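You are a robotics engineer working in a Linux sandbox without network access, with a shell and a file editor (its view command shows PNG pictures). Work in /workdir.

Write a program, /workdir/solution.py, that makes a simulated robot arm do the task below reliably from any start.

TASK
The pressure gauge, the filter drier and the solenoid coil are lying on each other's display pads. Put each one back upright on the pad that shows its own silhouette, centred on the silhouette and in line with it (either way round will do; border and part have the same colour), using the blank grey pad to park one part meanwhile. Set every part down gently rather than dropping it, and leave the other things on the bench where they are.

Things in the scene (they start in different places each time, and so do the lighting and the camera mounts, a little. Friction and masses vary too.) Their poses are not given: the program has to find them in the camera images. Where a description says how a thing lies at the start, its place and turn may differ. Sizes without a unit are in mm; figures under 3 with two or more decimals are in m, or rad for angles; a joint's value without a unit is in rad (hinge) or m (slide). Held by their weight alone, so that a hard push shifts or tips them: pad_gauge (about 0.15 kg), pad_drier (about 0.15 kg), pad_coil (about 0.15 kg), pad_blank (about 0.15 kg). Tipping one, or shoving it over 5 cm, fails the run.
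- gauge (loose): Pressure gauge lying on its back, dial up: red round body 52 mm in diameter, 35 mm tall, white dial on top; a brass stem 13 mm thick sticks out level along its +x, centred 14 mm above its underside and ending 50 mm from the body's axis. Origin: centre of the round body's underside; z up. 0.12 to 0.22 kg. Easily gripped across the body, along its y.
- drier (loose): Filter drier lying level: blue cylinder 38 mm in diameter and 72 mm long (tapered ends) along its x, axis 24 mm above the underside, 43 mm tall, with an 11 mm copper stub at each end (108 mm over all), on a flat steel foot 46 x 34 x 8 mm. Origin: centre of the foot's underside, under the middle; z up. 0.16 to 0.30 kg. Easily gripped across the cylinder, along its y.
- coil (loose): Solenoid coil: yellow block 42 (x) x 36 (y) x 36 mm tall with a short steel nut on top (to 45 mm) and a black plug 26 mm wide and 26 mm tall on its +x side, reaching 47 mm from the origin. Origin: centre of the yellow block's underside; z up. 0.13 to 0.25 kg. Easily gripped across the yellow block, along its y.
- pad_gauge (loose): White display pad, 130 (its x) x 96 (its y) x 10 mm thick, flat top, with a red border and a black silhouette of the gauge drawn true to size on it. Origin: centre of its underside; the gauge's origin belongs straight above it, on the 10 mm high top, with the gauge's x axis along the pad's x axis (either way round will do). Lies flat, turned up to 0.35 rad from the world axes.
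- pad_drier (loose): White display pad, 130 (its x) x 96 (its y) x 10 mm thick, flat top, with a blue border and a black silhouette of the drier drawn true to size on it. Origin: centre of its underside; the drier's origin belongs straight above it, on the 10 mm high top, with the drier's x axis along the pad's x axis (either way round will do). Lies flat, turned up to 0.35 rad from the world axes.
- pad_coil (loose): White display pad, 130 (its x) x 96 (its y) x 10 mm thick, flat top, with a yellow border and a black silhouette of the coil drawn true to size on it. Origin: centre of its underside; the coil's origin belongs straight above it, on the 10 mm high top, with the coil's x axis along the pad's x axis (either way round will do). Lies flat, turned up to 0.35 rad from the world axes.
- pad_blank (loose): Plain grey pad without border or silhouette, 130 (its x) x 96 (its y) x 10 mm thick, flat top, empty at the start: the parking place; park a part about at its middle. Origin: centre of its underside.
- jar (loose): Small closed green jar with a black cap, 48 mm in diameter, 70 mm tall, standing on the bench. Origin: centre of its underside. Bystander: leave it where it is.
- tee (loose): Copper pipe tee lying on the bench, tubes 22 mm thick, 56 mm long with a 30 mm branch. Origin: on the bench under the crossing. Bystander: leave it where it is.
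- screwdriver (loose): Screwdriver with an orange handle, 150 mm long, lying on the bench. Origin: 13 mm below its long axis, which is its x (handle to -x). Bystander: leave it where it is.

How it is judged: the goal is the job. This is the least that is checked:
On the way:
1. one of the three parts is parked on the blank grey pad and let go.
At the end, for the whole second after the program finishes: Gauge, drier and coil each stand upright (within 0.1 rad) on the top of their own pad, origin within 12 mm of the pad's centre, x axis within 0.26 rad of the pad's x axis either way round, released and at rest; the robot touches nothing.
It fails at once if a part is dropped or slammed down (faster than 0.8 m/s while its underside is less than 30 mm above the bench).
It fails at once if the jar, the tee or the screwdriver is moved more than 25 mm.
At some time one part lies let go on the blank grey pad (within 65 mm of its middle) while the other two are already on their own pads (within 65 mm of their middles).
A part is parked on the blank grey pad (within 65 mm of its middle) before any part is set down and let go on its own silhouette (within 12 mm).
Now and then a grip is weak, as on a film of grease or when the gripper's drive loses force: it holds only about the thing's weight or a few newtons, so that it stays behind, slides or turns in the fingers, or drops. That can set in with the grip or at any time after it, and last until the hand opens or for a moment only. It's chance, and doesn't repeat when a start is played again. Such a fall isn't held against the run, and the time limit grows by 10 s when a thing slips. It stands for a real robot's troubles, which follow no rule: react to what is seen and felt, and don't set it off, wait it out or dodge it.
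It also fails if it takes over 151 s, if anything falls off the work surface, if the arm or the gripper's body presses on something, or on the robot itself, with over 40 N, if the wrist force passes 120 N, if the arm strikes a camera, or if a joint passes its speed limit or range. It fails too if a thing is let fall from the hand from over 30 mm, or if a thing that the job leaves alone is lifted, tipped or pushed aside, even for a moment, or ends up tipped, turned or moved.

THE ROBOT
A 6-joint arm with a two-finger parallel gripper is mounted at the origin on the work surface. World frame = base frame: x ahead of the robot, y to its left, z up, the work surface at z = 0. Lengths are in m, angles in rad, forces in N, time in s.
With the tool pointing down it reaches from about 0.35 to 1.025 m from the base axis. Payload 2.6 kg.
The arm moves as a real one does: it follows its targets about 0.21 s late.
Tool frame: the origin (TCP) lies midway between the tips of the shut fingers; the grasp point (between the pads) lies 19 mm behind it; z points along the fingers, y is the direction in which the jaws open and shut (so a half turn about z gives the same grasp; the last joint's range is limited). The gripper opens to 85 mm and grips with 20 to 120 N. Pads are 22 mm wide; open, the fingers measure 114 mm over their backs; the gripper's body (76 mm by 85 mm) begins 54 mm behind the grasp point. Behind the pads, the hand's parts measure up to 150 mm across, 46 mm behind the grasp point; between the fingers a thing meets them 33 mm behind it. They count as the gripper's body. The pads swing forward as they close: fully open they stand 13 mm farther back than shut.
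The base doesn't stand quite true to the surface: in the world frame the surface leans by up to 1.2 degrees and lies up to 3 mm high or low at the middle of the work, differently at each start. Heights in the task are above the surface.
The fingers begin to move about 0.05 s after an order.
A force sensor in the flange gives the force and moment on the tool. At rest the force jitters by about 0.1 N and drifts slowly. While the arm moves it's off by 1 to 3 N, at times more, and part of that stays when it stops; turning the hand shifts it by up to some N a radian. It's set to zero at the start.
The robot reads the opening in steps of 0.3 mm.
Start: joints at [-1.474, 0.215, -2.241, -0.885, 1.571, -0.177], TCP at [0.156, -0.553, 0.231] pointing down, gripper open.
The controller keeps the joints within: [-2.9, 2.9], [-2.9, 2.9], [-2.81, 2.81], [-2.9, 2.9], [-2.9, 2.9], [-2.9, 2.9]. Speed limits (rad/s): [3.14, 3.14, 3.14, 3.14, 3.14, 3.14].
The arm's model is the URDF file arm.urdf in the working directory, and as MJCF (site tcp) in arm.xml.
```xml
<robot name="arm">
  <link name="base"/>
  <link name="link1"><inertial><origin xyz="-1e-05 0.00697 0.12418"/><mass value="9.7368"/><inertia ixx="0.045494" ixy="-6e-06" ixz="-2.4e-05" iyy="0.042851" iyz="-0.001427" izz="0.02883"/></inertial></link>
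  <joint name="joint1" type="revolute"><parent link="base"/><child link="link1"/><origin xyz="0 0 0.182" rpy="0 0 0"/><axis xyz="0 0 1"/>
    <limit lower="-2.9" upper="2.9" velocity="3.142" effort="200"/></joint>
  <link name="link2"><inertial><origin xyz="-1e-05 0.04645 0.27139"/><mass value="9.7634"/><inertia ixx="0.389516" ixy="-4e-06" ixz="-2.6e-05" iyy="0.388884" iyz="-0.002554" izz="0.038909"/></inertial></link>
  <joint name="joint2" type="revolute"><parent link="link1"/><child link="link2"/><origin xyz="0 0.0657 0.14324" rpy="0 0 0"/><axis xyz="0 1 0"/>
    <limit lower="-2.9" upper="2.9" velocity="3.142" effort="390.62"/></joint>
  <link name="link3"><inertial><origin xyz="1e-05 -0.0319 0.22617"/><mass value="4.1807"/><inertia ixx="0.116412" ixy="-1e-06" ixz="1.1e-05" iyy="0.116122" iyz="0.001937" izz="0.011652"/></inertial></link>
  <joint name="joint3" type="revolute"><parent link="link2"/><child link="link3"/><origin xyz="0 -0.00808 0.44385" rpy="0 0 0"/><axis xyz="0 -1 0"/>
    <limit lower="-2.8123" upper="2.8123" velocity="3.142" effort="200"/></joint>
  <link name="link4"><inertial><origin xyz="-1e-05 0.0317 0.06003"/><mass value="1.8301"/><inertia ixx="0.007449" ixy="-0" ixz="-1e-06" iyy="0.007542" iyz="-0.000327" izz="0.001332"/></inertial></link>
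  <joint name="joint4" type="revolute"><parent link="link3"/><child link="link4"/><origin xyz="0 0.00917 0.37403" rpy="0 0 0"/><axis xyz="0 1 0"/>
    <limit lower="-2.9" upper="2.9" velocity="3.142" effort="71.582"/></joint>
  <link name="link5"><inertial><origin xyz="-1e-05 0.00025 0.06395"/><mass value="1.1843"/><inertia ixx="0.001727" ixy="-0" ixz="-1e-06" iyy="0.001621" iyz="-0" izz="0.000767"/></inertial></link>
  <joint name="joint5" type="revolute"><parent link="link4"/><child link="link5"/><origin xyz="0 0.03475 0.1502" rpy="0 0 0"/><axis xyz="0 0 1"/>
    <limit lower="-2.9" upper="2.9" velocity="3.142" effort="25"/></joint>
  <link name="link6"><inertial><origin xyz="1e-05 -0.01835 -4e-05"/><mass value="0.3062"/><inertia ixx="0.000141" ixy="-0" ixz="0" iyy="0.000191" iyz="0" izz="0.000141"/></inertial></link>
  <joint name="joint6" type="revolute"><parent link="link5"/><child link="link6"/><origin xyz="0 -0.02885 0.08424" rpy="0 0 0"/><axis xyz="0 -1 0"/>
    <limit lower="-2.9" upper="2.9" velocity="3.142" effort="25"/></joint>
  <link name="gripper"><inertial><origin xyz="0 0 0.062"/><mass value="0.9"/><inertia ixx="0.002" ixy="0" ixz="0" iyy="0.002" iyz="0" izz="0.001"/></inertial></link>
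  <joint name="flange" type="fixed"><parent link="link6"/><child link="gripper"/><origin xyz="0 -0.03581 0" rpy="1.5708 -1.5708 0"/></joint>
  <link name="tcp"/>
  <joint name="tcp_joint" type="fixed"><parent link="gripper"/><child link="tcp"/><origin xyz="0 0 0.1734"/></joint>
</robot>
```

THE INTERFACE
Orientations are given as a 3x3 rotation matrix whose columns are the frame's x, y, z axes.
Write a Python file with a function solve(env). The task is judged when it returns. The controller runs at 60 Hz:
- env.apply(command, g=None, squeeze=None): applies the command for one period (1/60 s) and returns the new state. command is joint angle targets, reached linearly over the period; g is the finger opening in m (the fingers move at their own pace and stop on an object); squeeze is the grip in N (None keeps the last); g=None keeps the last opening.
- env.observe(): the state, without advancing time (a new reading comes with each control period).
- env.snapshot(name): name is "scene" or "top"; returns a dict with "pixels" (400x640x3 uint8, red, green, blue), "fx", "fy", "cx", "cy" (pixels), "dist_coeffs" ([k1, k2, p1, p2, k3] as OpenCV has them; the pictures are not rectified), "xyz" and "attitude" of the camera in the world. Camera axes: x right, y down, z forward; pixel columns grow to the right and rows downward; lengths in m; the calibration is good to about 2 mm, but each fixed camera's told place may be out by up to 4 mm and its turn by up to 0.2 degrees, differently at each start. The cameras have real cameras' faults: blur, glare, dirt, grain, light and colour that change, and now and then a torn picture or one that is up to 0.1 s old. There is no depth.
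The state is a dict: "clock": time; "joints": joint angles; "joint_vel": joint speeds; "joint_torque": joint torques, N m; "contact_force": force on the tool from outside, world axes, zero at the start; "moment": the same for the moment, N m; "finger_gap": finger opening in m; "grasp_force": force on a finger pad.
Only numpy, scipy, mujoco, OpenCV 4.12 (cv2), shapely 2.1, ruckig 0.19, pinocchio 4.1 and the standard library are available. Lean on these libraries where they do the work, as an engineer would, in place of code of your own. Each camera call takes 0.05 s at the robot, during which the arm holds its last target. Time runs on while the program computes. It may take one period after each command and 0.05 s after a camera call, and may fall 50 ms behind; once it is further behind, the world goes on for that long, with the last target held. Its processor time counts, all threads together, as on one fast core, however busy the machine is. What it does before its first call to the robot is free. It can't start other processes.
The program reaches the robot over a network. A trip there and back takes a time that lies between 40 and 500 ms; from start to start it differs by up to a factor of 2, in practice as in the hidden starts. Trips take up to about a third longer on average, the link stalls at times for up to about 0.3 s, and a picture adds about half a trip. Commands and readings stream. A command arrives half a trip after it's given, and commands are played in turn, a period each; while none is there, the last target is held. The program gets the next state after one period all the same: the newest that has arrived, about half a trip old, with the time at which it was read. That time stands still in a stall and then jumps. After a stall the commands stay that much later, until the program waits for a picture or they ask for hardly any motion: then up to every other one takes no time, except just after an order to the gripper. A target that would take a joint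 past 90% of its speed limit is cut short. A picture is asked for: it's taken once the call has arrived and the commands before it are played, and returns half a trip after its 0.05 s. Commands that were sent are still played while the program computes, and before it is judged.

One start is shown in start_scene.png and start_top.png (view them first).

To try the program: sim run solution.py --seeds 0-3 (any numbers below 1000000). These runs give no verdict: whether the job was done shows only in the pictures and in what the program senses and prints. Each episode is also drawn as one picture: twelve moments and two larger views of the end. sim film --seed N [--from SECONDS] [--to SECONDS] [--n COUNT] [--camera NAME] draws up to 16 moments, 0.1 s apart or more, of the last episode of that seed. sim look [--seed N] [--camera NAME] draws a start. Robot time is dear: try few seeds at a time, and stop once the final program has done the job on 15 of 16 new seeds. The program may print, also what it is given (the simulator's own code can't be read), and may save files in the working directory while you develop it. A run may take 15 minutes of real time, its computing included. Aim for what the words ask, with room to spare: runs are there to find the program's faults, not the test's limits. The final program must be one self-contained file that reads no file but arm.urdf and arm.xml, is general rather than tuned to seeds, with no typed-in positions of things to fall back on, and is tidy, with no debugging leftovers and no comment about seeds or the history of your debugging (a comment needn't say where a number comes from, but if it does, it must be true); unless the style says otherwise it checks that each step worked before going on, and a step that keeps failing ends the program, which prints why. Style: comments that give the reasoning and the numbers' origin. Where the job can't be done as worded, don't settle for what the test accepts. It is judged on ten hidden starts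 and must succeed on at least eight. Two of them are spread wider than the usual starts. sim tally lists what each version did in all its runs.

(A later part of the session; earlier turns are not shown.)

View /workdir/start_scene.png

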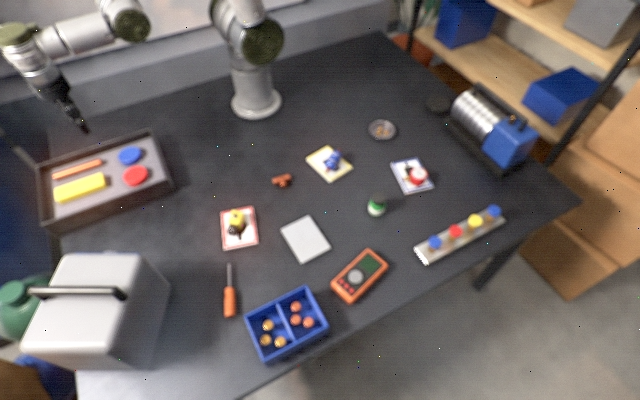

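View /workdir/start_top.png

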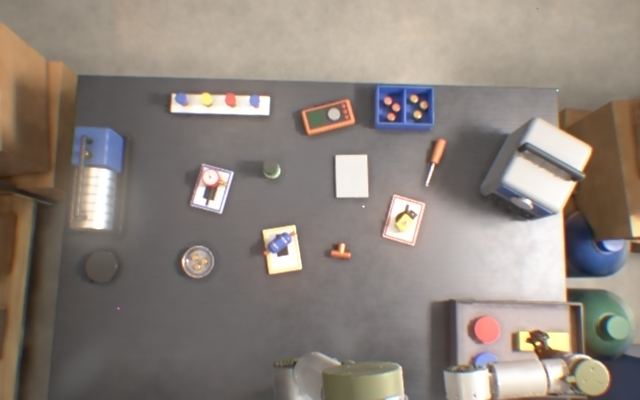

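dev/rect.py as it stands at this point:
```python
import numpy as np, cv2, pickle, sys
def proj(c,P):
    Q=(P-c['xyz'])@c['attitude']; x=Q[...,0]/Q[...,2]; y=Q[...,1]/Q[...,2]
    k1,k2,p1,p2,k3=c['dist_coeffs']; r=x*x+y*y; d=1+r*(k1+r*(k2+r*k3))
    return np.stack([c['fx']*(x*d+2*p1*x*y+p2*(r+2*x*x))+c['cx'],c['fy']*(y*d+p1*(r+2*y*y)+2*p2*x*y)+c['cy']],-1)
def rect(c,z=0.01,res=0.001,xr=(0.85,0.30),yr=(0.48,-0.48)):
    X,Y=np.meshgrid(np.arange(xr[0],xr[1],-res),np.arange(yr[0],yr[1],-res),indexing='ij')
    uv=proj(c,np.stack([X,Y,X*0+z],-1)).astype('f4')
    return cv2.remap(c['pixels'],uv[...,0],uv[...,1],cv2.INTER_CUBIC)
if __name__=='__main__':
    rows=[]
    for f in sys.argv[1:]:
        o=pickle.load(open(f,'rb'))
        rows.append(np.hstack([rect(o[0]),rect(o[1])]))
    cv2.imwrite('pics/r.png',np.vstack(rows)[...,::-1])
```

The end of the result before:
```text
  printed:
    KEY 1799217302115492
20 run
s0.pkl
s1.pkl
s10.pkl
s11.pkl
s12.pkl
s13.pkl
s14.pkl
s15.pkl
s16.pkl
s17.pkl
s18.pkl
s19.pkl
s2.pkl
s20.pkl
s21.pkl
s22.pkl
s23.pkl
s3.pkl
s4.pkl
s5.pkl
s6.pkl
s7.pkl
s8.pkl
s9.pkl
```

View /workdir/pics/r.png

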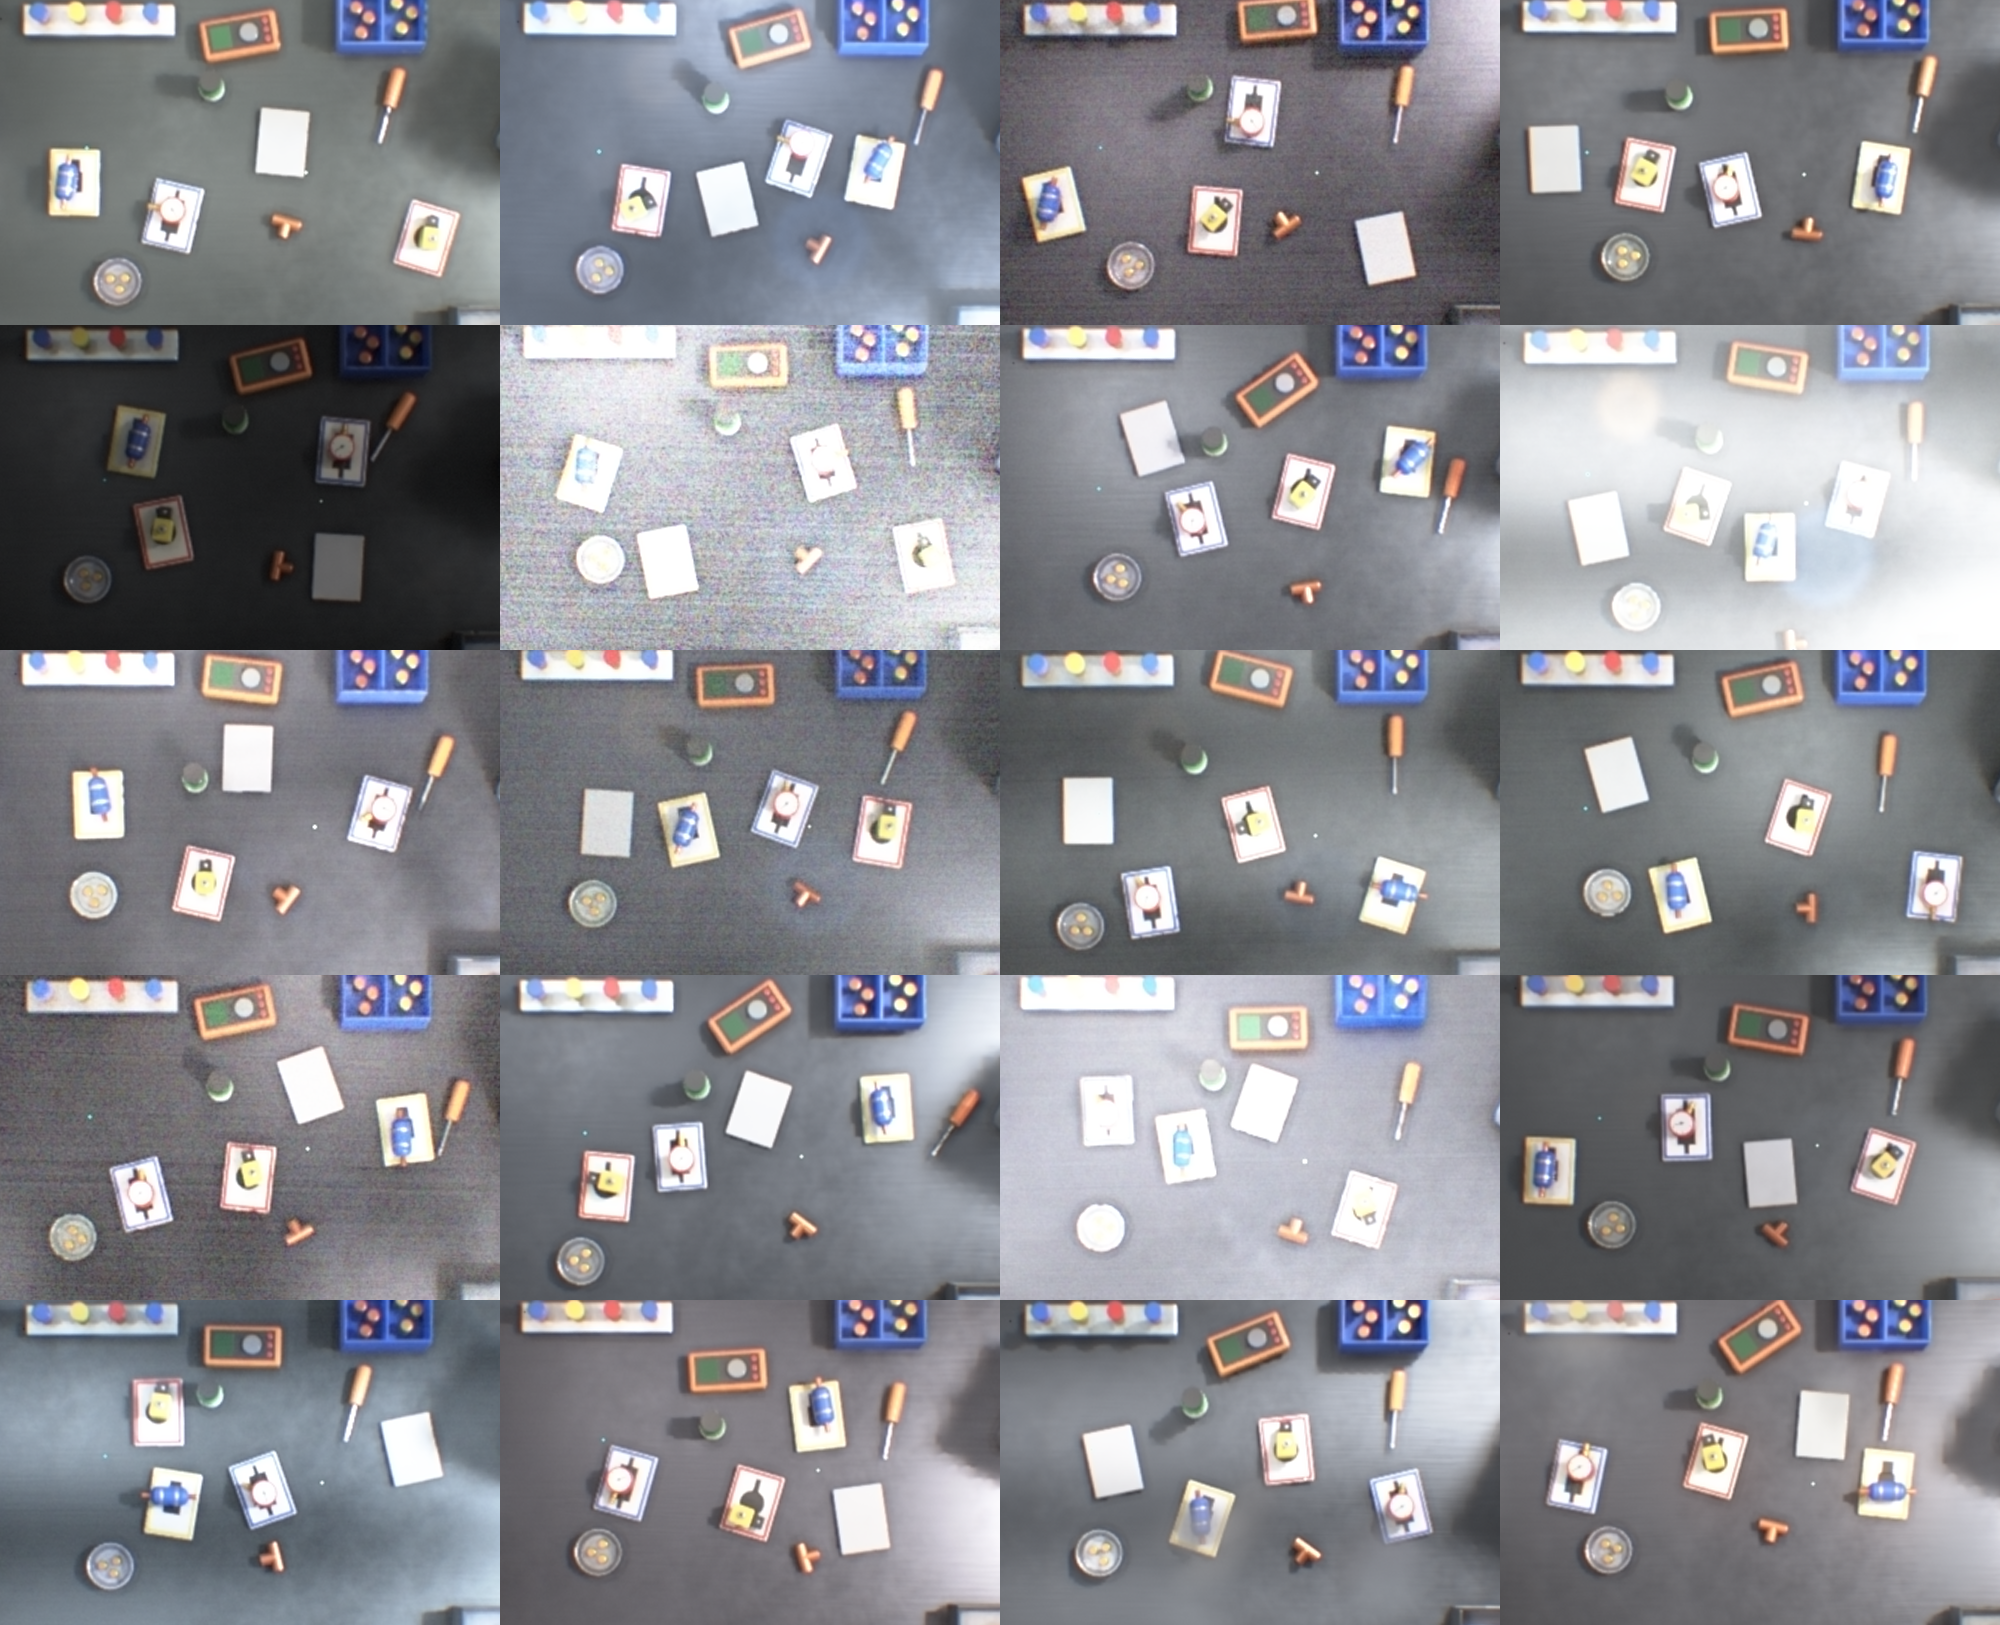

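```bash
cd /workdir; python - <<'E'
import sys; sys.path.insert(0,'dev')
from rect import *
rows=[]
for i in (8,9,11,18,22):
    o=pickle.load(open(f'data/s{i}.pkl','rb'))
    print(i,[int(c['pixels'].mean()) for c in o])
    r=[]
    for k in (0,1):
        c=dict(o[k]); c['pixels']=np.mean([x['pixels'] for x in o[k::2]],0).astype('u1')
        r.append(rect(c,xr=(0.78,0.36)))
    rows.append(np.hstack(r))
cv2.imwrite('pics/r.png',np.vstack(rows)[...,::-1])
ims=[rect(pickle.load(open(f'data/s{i}.pkl','rb'))[1],res=0.002,xr=(0.9,0.25),yr=(0.5,-0.5)) for i in range(4,24)]
cv2.imwrite('pics/r0.png',np.vstack([np.hstack(ims[i:i+4]) for i in range(0,20,4)])[...,::-1])
E
```

View /workdir/pics/r.png

View /workdir/pics/r0.png

```text
8 [34, 134, 34, 134, 34, 134]
9 [198, 113, 199, 113, 199, 113]
11 [215, 106, 215, 106, 213, 106]
18 [194, 101, 194, 101, 194, 101]
22 [138, 132, 136, 132, 136, 132]
```

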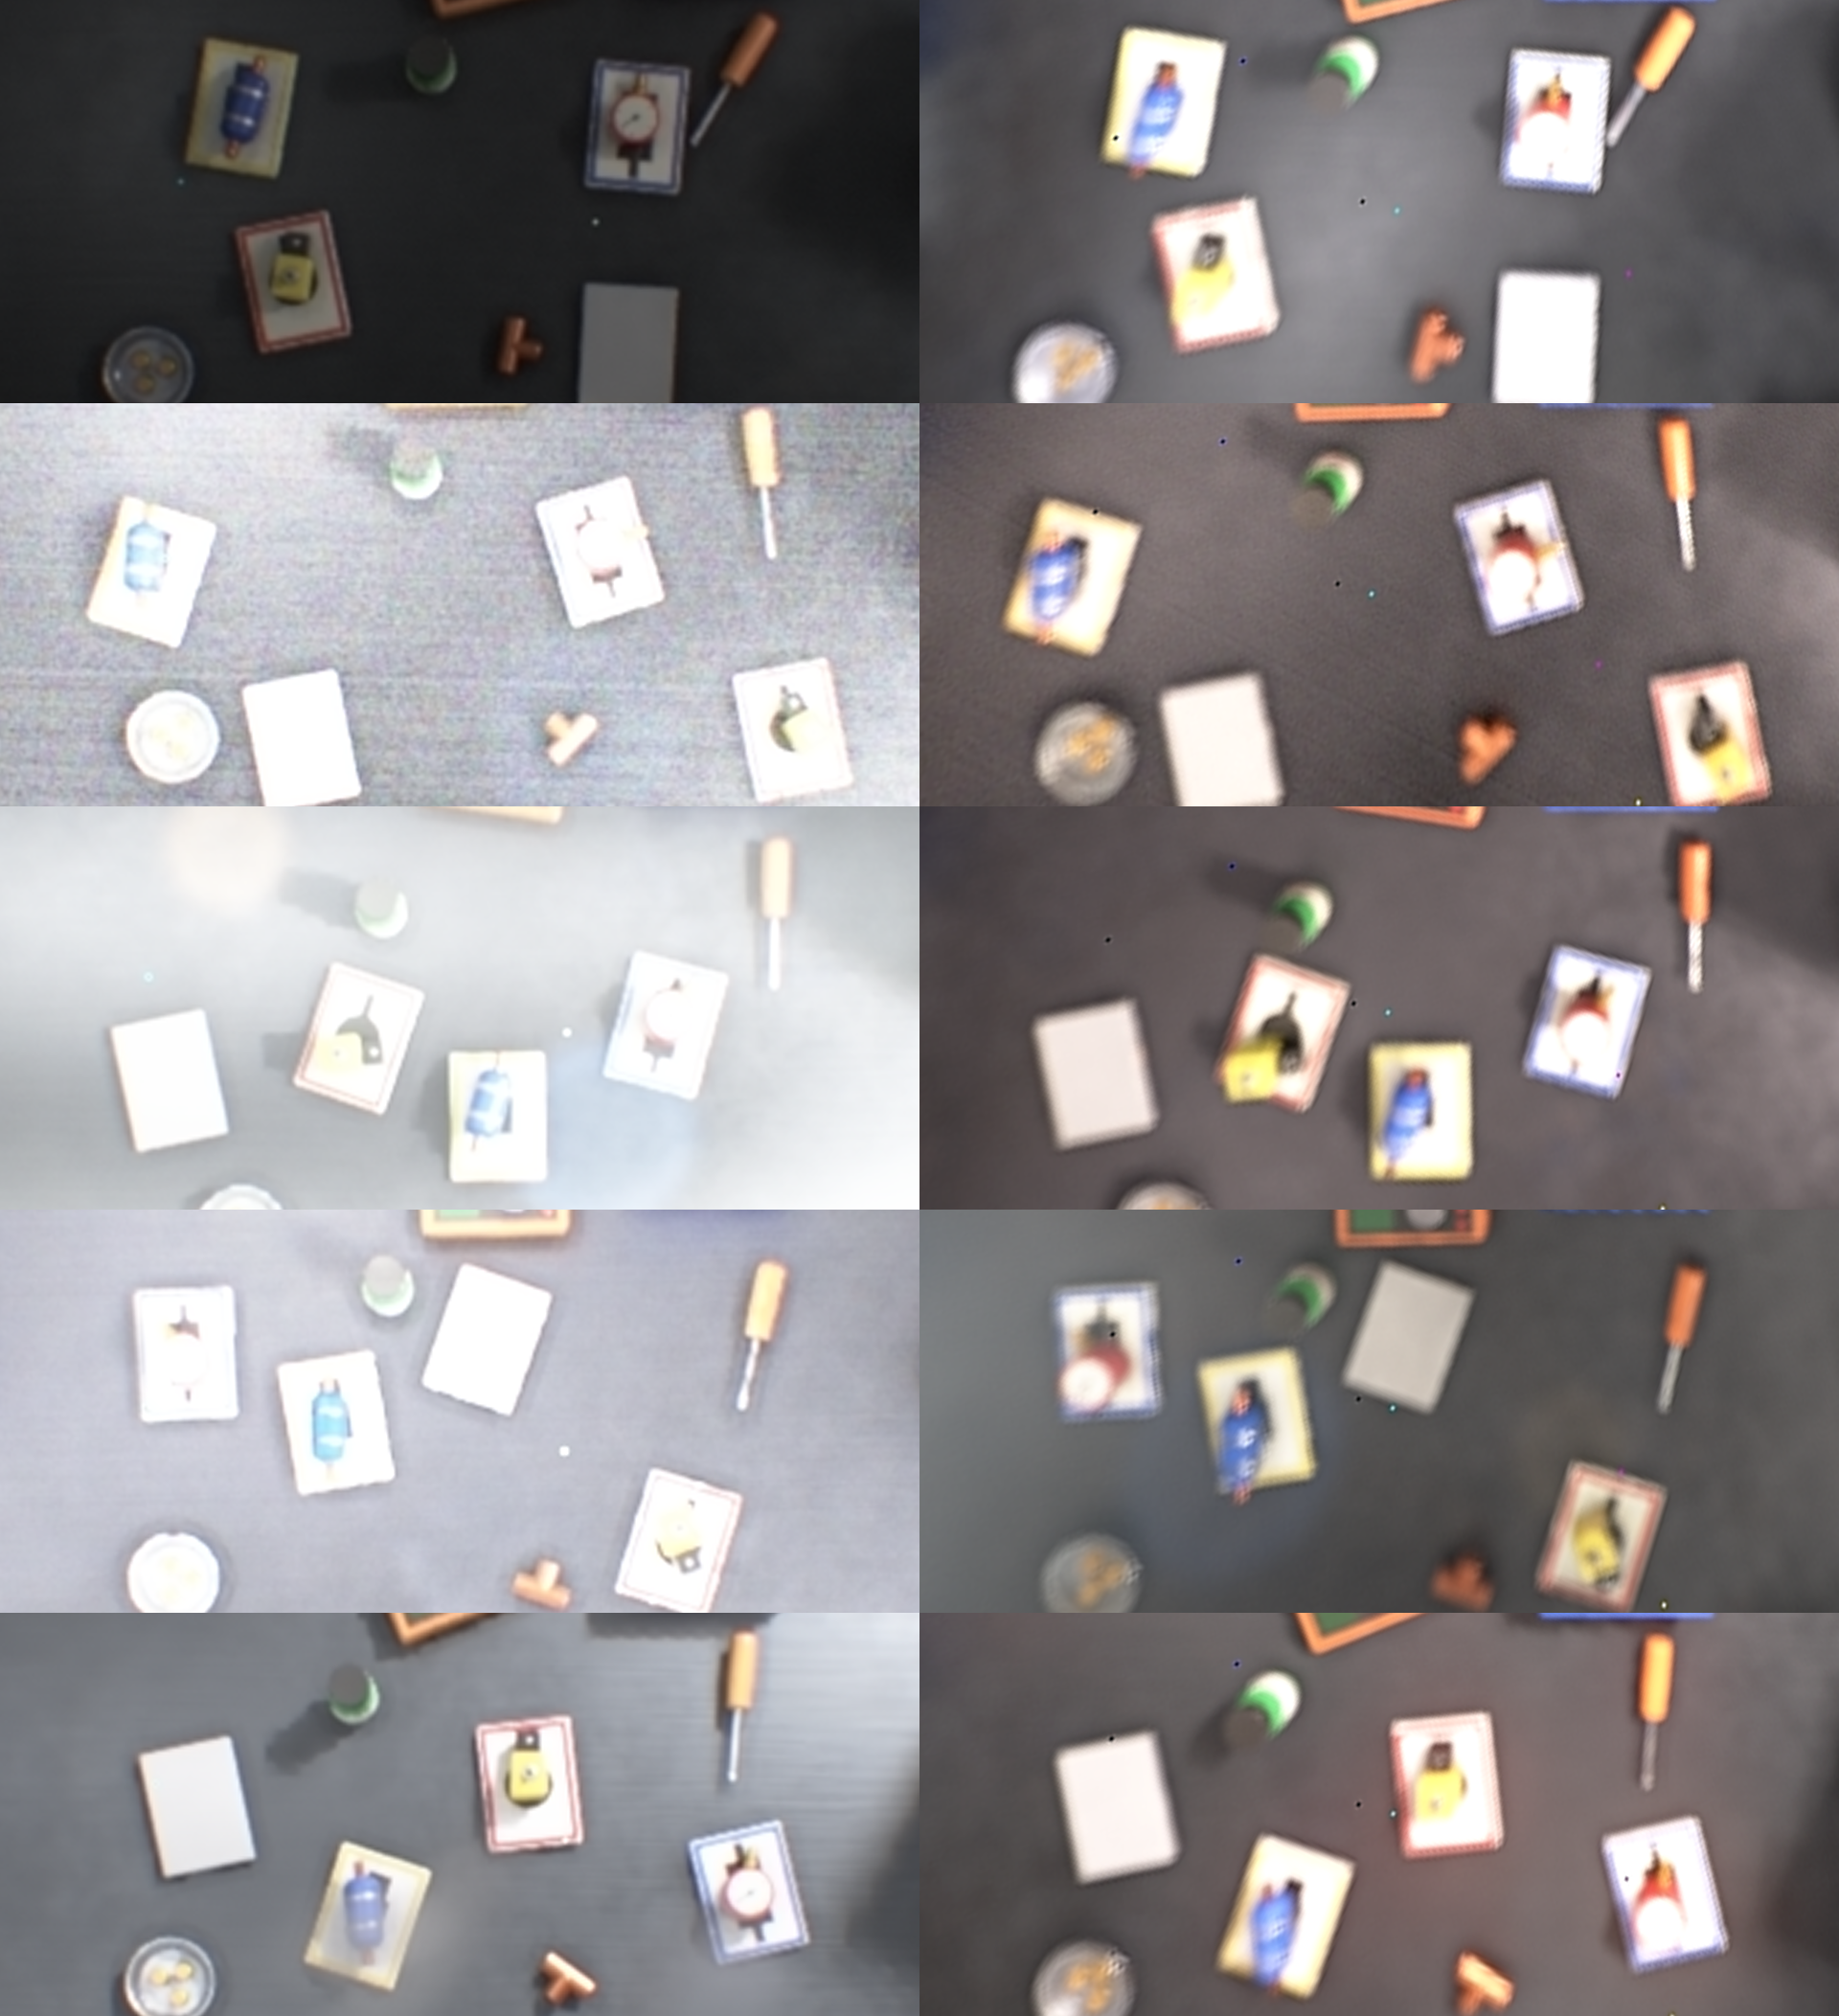

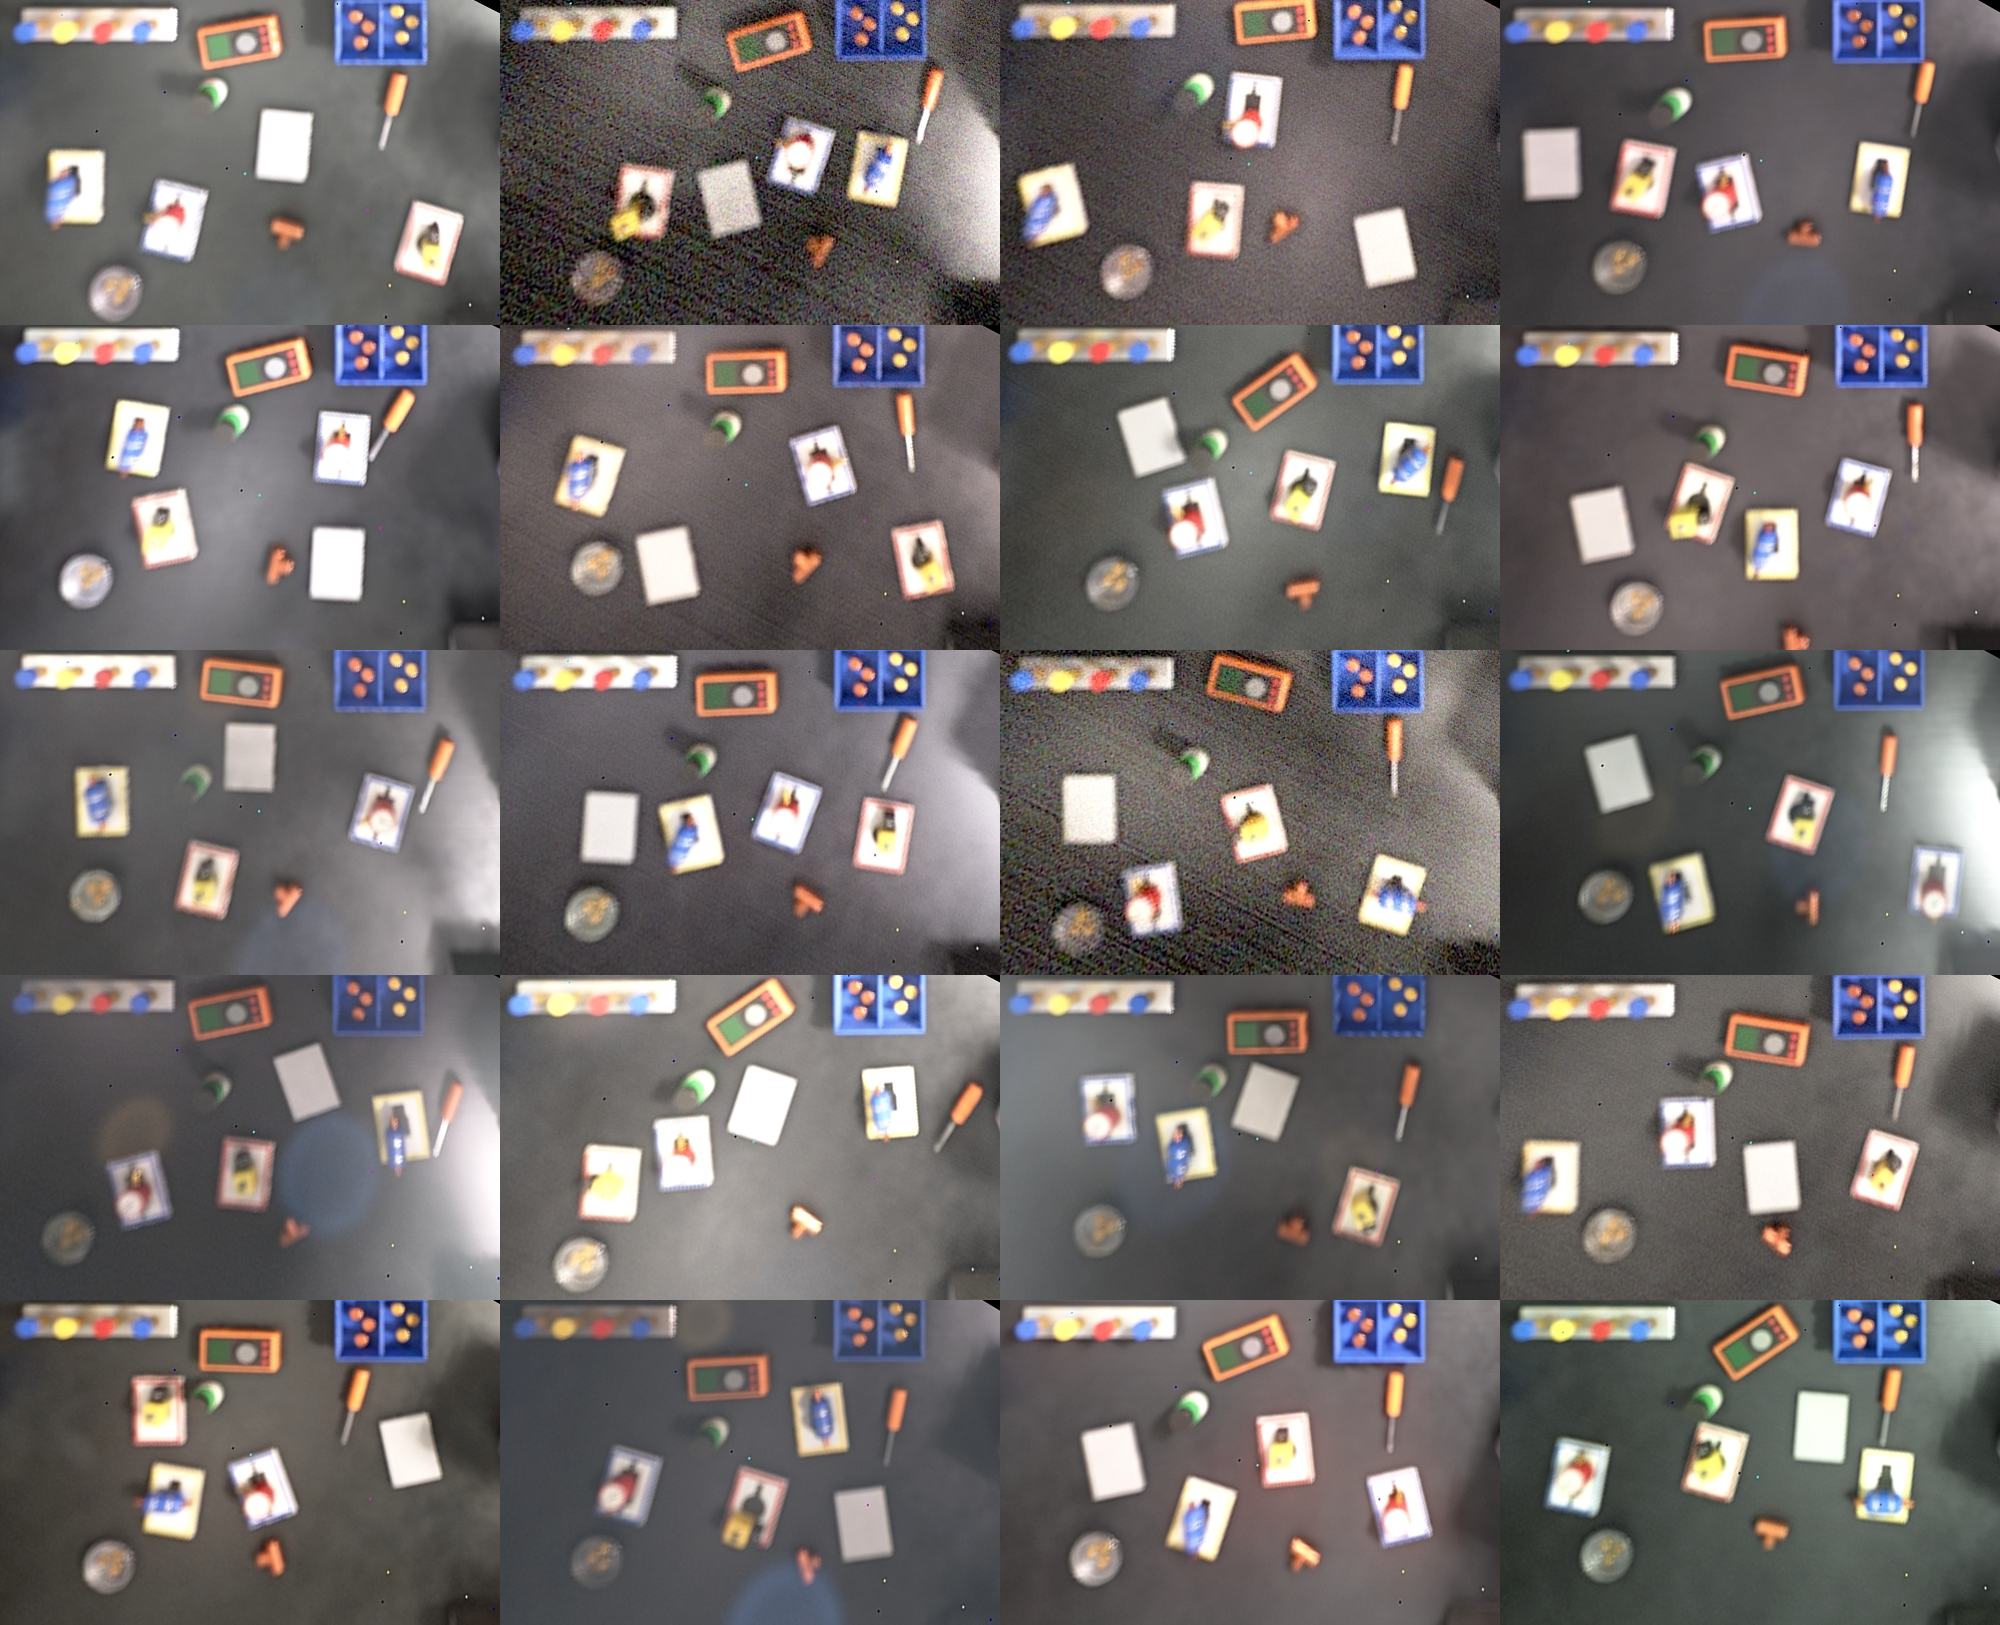

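```bash
cd /workdir; cat > dev/pads0.py <<'E'
import sys,time; sys.path.insert(0,'dev')
from rect import *
from scipy.optimize import minimize
from scipy.ndimage import map_coordinates
def load(i):
    o=pickle.load(open(f'data/s{i}.pkl','rb')); r=[]
    for k in (0,1):
        c=dict(o[k]); c['pixels']=np.median([x['pixels'] for x in o[k::2]],0).astype('f4'); r.append(c)
    return r
R=0.003; xs=np.arange(0.2,0.92,R); ys=np.arange(-0.58,0.58,R); X,Y=np.meshgrid(xs,ys,indexing='ij')
yaws=np.arange(-0.6,0.61,0.075)
def kern(yaw):
    g=np.arange(-32,33)*R; a,b=np.meshgrid(g,g,indexing='ij'); u=a*np.cos(yaw)+b*np.sin(yaw); v=-a*np.sin(yaw)+b*np.cos(yaw)
    ks=[]
    for p,q,h,w in ((u,v,.065,.048),(-u,v,.065,.048),(v,u,.048,.065),(-v,u,.048,.065)):
        d=(h-p)/0.006; k=d*np.exp(-d*d/2)*(abs(q)<w-.004); k=np.where(k>0,k/k[k>0].sum(),-k/k[k<0].sum()); ks.append(k.astype('f4'))
    return ks
K=[kern(y) for y in yaws]
def score(c):
    uv=proj(c,np.stack([X,Y,X*0+.01],-1)).astype('f4'); im=cv2.remap(c['pixels'],uv[...,0],uv[...,1],1,borderMode=cv2.BORDER_REPLICATE)
    im=im.mean(2)
    S=[]
    for ks in K:
        r=np.array([cv2.filter2D(im,-1,k) for k in ks]); S.append(np.sqrt(np.sqrt(np.maximum(r,0).prod(0))))
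    S=np.array(S); return S/S.max()
def detect(cs):
    S=[score(c) for c in cs]; tot=sum(cv2.dilate(s.max(0),np.ones((7,7))) for s in S); out=[]; sc=[]
    for n in range(5):
        i,j=np.unravel_index(tot.argmax(),tot.shape); sc.append(tot[i,j]); near=np.hypot(X-xs[i],Y-ys[j]); tot[near<.09]=0
        p=[]
        for s in S:
            k,a,b=np.unravel_index((s*(near<.025)).argmax(),s.shape); p.append([xs[a],ys[b],yaws[k]])
        out.append(p)
    return np.array(out[:4]),sc
def patch(c,p,res=.0005,z=.01):
    a,b=np.meshgrid(np.arange(-.08,.0801,res),np.arange(-.06,.0601,res),indexing='ij'); cs,sn=np.cos(p[2]),np.sin(p[2])
    uv=proj(c,np.stack([p[0]+a*cs-b*sn,p[1]+a*sn+b*cs,a*0+z],-1)).astype('f4')
    return cv2.remap(c['pixels'],uv[...,0],uv[...,1],cv2.INTER_LANCZOS4)[::-1,::-1]
if __name__=='__main__':
    rows=[]
    for i in range(24):
        cs=load(i); t=time.time(); P,sc=detect(cs); print(i,np.round(sc,2),round(time.time()-t,2),np.round((P[:,0]-P[:,1])[:,:2]*1000).astype(int).tolist())
        if i in (1,3,8,19,21,23): rows.append(np.hstack([patch(cs[0],p[0])*(2.5 if i==8 else 1) for p in P]+[patch(cs[1],p[1]) for p in P]))
    cv2.imwrite('pics/r.png',np.clip(np.vstack(rows)[...,::-1],0,255))
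E
OMP_NUM_THREADS=1 python dev/pads0.py
```

View /workdir/pics/r.png

```text
0 [1.92 1.74 1.72 1.64 0.58] 3.32 [[6, 3], [6, 0], [15, -3], [12, 0]]
1 [1.88 1.78 1.64 1.   0.4 ] 3.24 [[-6, 9], [-12, 9], [-9, 12], [-9, 6]]
2 [2.   1.63 1.62 1.5  0.52] 3.24 [[0, -3], [3, -3], [3, -3], [9, 0]]
3 [2.   1.4  1.4  1.34 0.42] 3.23 [[-3, -3], [-6, 0], [0, 3], [-6, 0]]
4 [2.   1.72 1.69 1.54 0.47] 3.28 [[6, 3], [9, 3], [9, 3], [6, 3]]
5 [1.99 1.86 1.77 1.66 0.58] 3.29 [[0, 6], [-6, 6], [-6, 6], [3, 0]]
6 [2.   1.63 1.61 1.57 0.56] 3.26 [[-3, -3], [0, 0], [-6, 0], [-3, 0]]
7 [2.   1.89 1.8  1.76 0.55] 3.39 [[3, -3], [3, -3], [12, -9], [6, -6]]
8 [1.96 1.86 1.82 1.51 0.6 ] 3.34 [[-9, 0], [-9, 0], [-9, 3], [-6, 3]]
9 [1.91 1.9  1.48 1.47 0.59] 3.3 [[9, 0], [6, 3], [6, 3], [9, 0]]
10 [2.   1.77 1.74 1.61 0.53] 3.29 [[-6, -3], [-3, -3], [-6, -3], [-6, 0]]
11 [1.95 1.79 1.47 1.44 0.78] 3.33 [[-6, 6], [-6, 3], [-3, 3], [-6, 3]]
12 [1.97 1.97 1.79 1.71 0.54] 3.29 [[-9, 6], [-3, 3], [-6, 6], [-3, 3]]
13 [1.96 1.95 1.81 1.47 0.56] 3.3 [[9, 6], [9, 6], [6, 6], [6, 3]]
14 [2.   1.79 1.73 1.73 0.49] 3.31 [[-3, 0], [-6, 3], [0, 0], [-3, 3]]
15 [1.93 1.9  1.69 1.18 0.45] 3.28 [[-3, 3], [-6, 6], [-9, 3], [-9, 0]]
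16 [1.94 1.74 1.66 1.63 0.39] 3.29 [[-6, -9], [-12, -6], [-6, -9], [-12, -6]]
17 [1.85 1.67 1.66 1.51 0.59] 3.31 [[-9, 6], [-12, 6], [-9, 9], [-9, 6]]
18 [2.   1.79 1.73 1.69 0.59] 3.27 [[-3, 3], [-9, 3], [-3, 3], [-6, 3]]
19 [2.   1.71 1.62 1.58 0.43] 3.25 [[9, 3], [9, 3], [6, 3], [12, 3]]
20 [1.86 1.82 1.7  1.39 0.62] 3.26 [[3, -3], [-6, 0], [-3, 3], [-9, 0]]
21 [1.98 1.9  1.6  1.34 0.43] 3.33 [[6, 3], [9, 3], [6, 3], [12, 3]]
22 [2.   1.57 1.51 1.5  0.44] 3.22 [[0, 0], [0, 0], [-3, 0], [0, -3]]
23 [2.   1.92 1.75 1.54 0.52] 3.22 [[3, -3], [0, 0], [0, 0], [3, 0]]
[ WARN:0@81.884] global loadsave.cpp:1063 imwrite_ Unsupported depth image for selected encoder is fallbacked to CV_8U.
```

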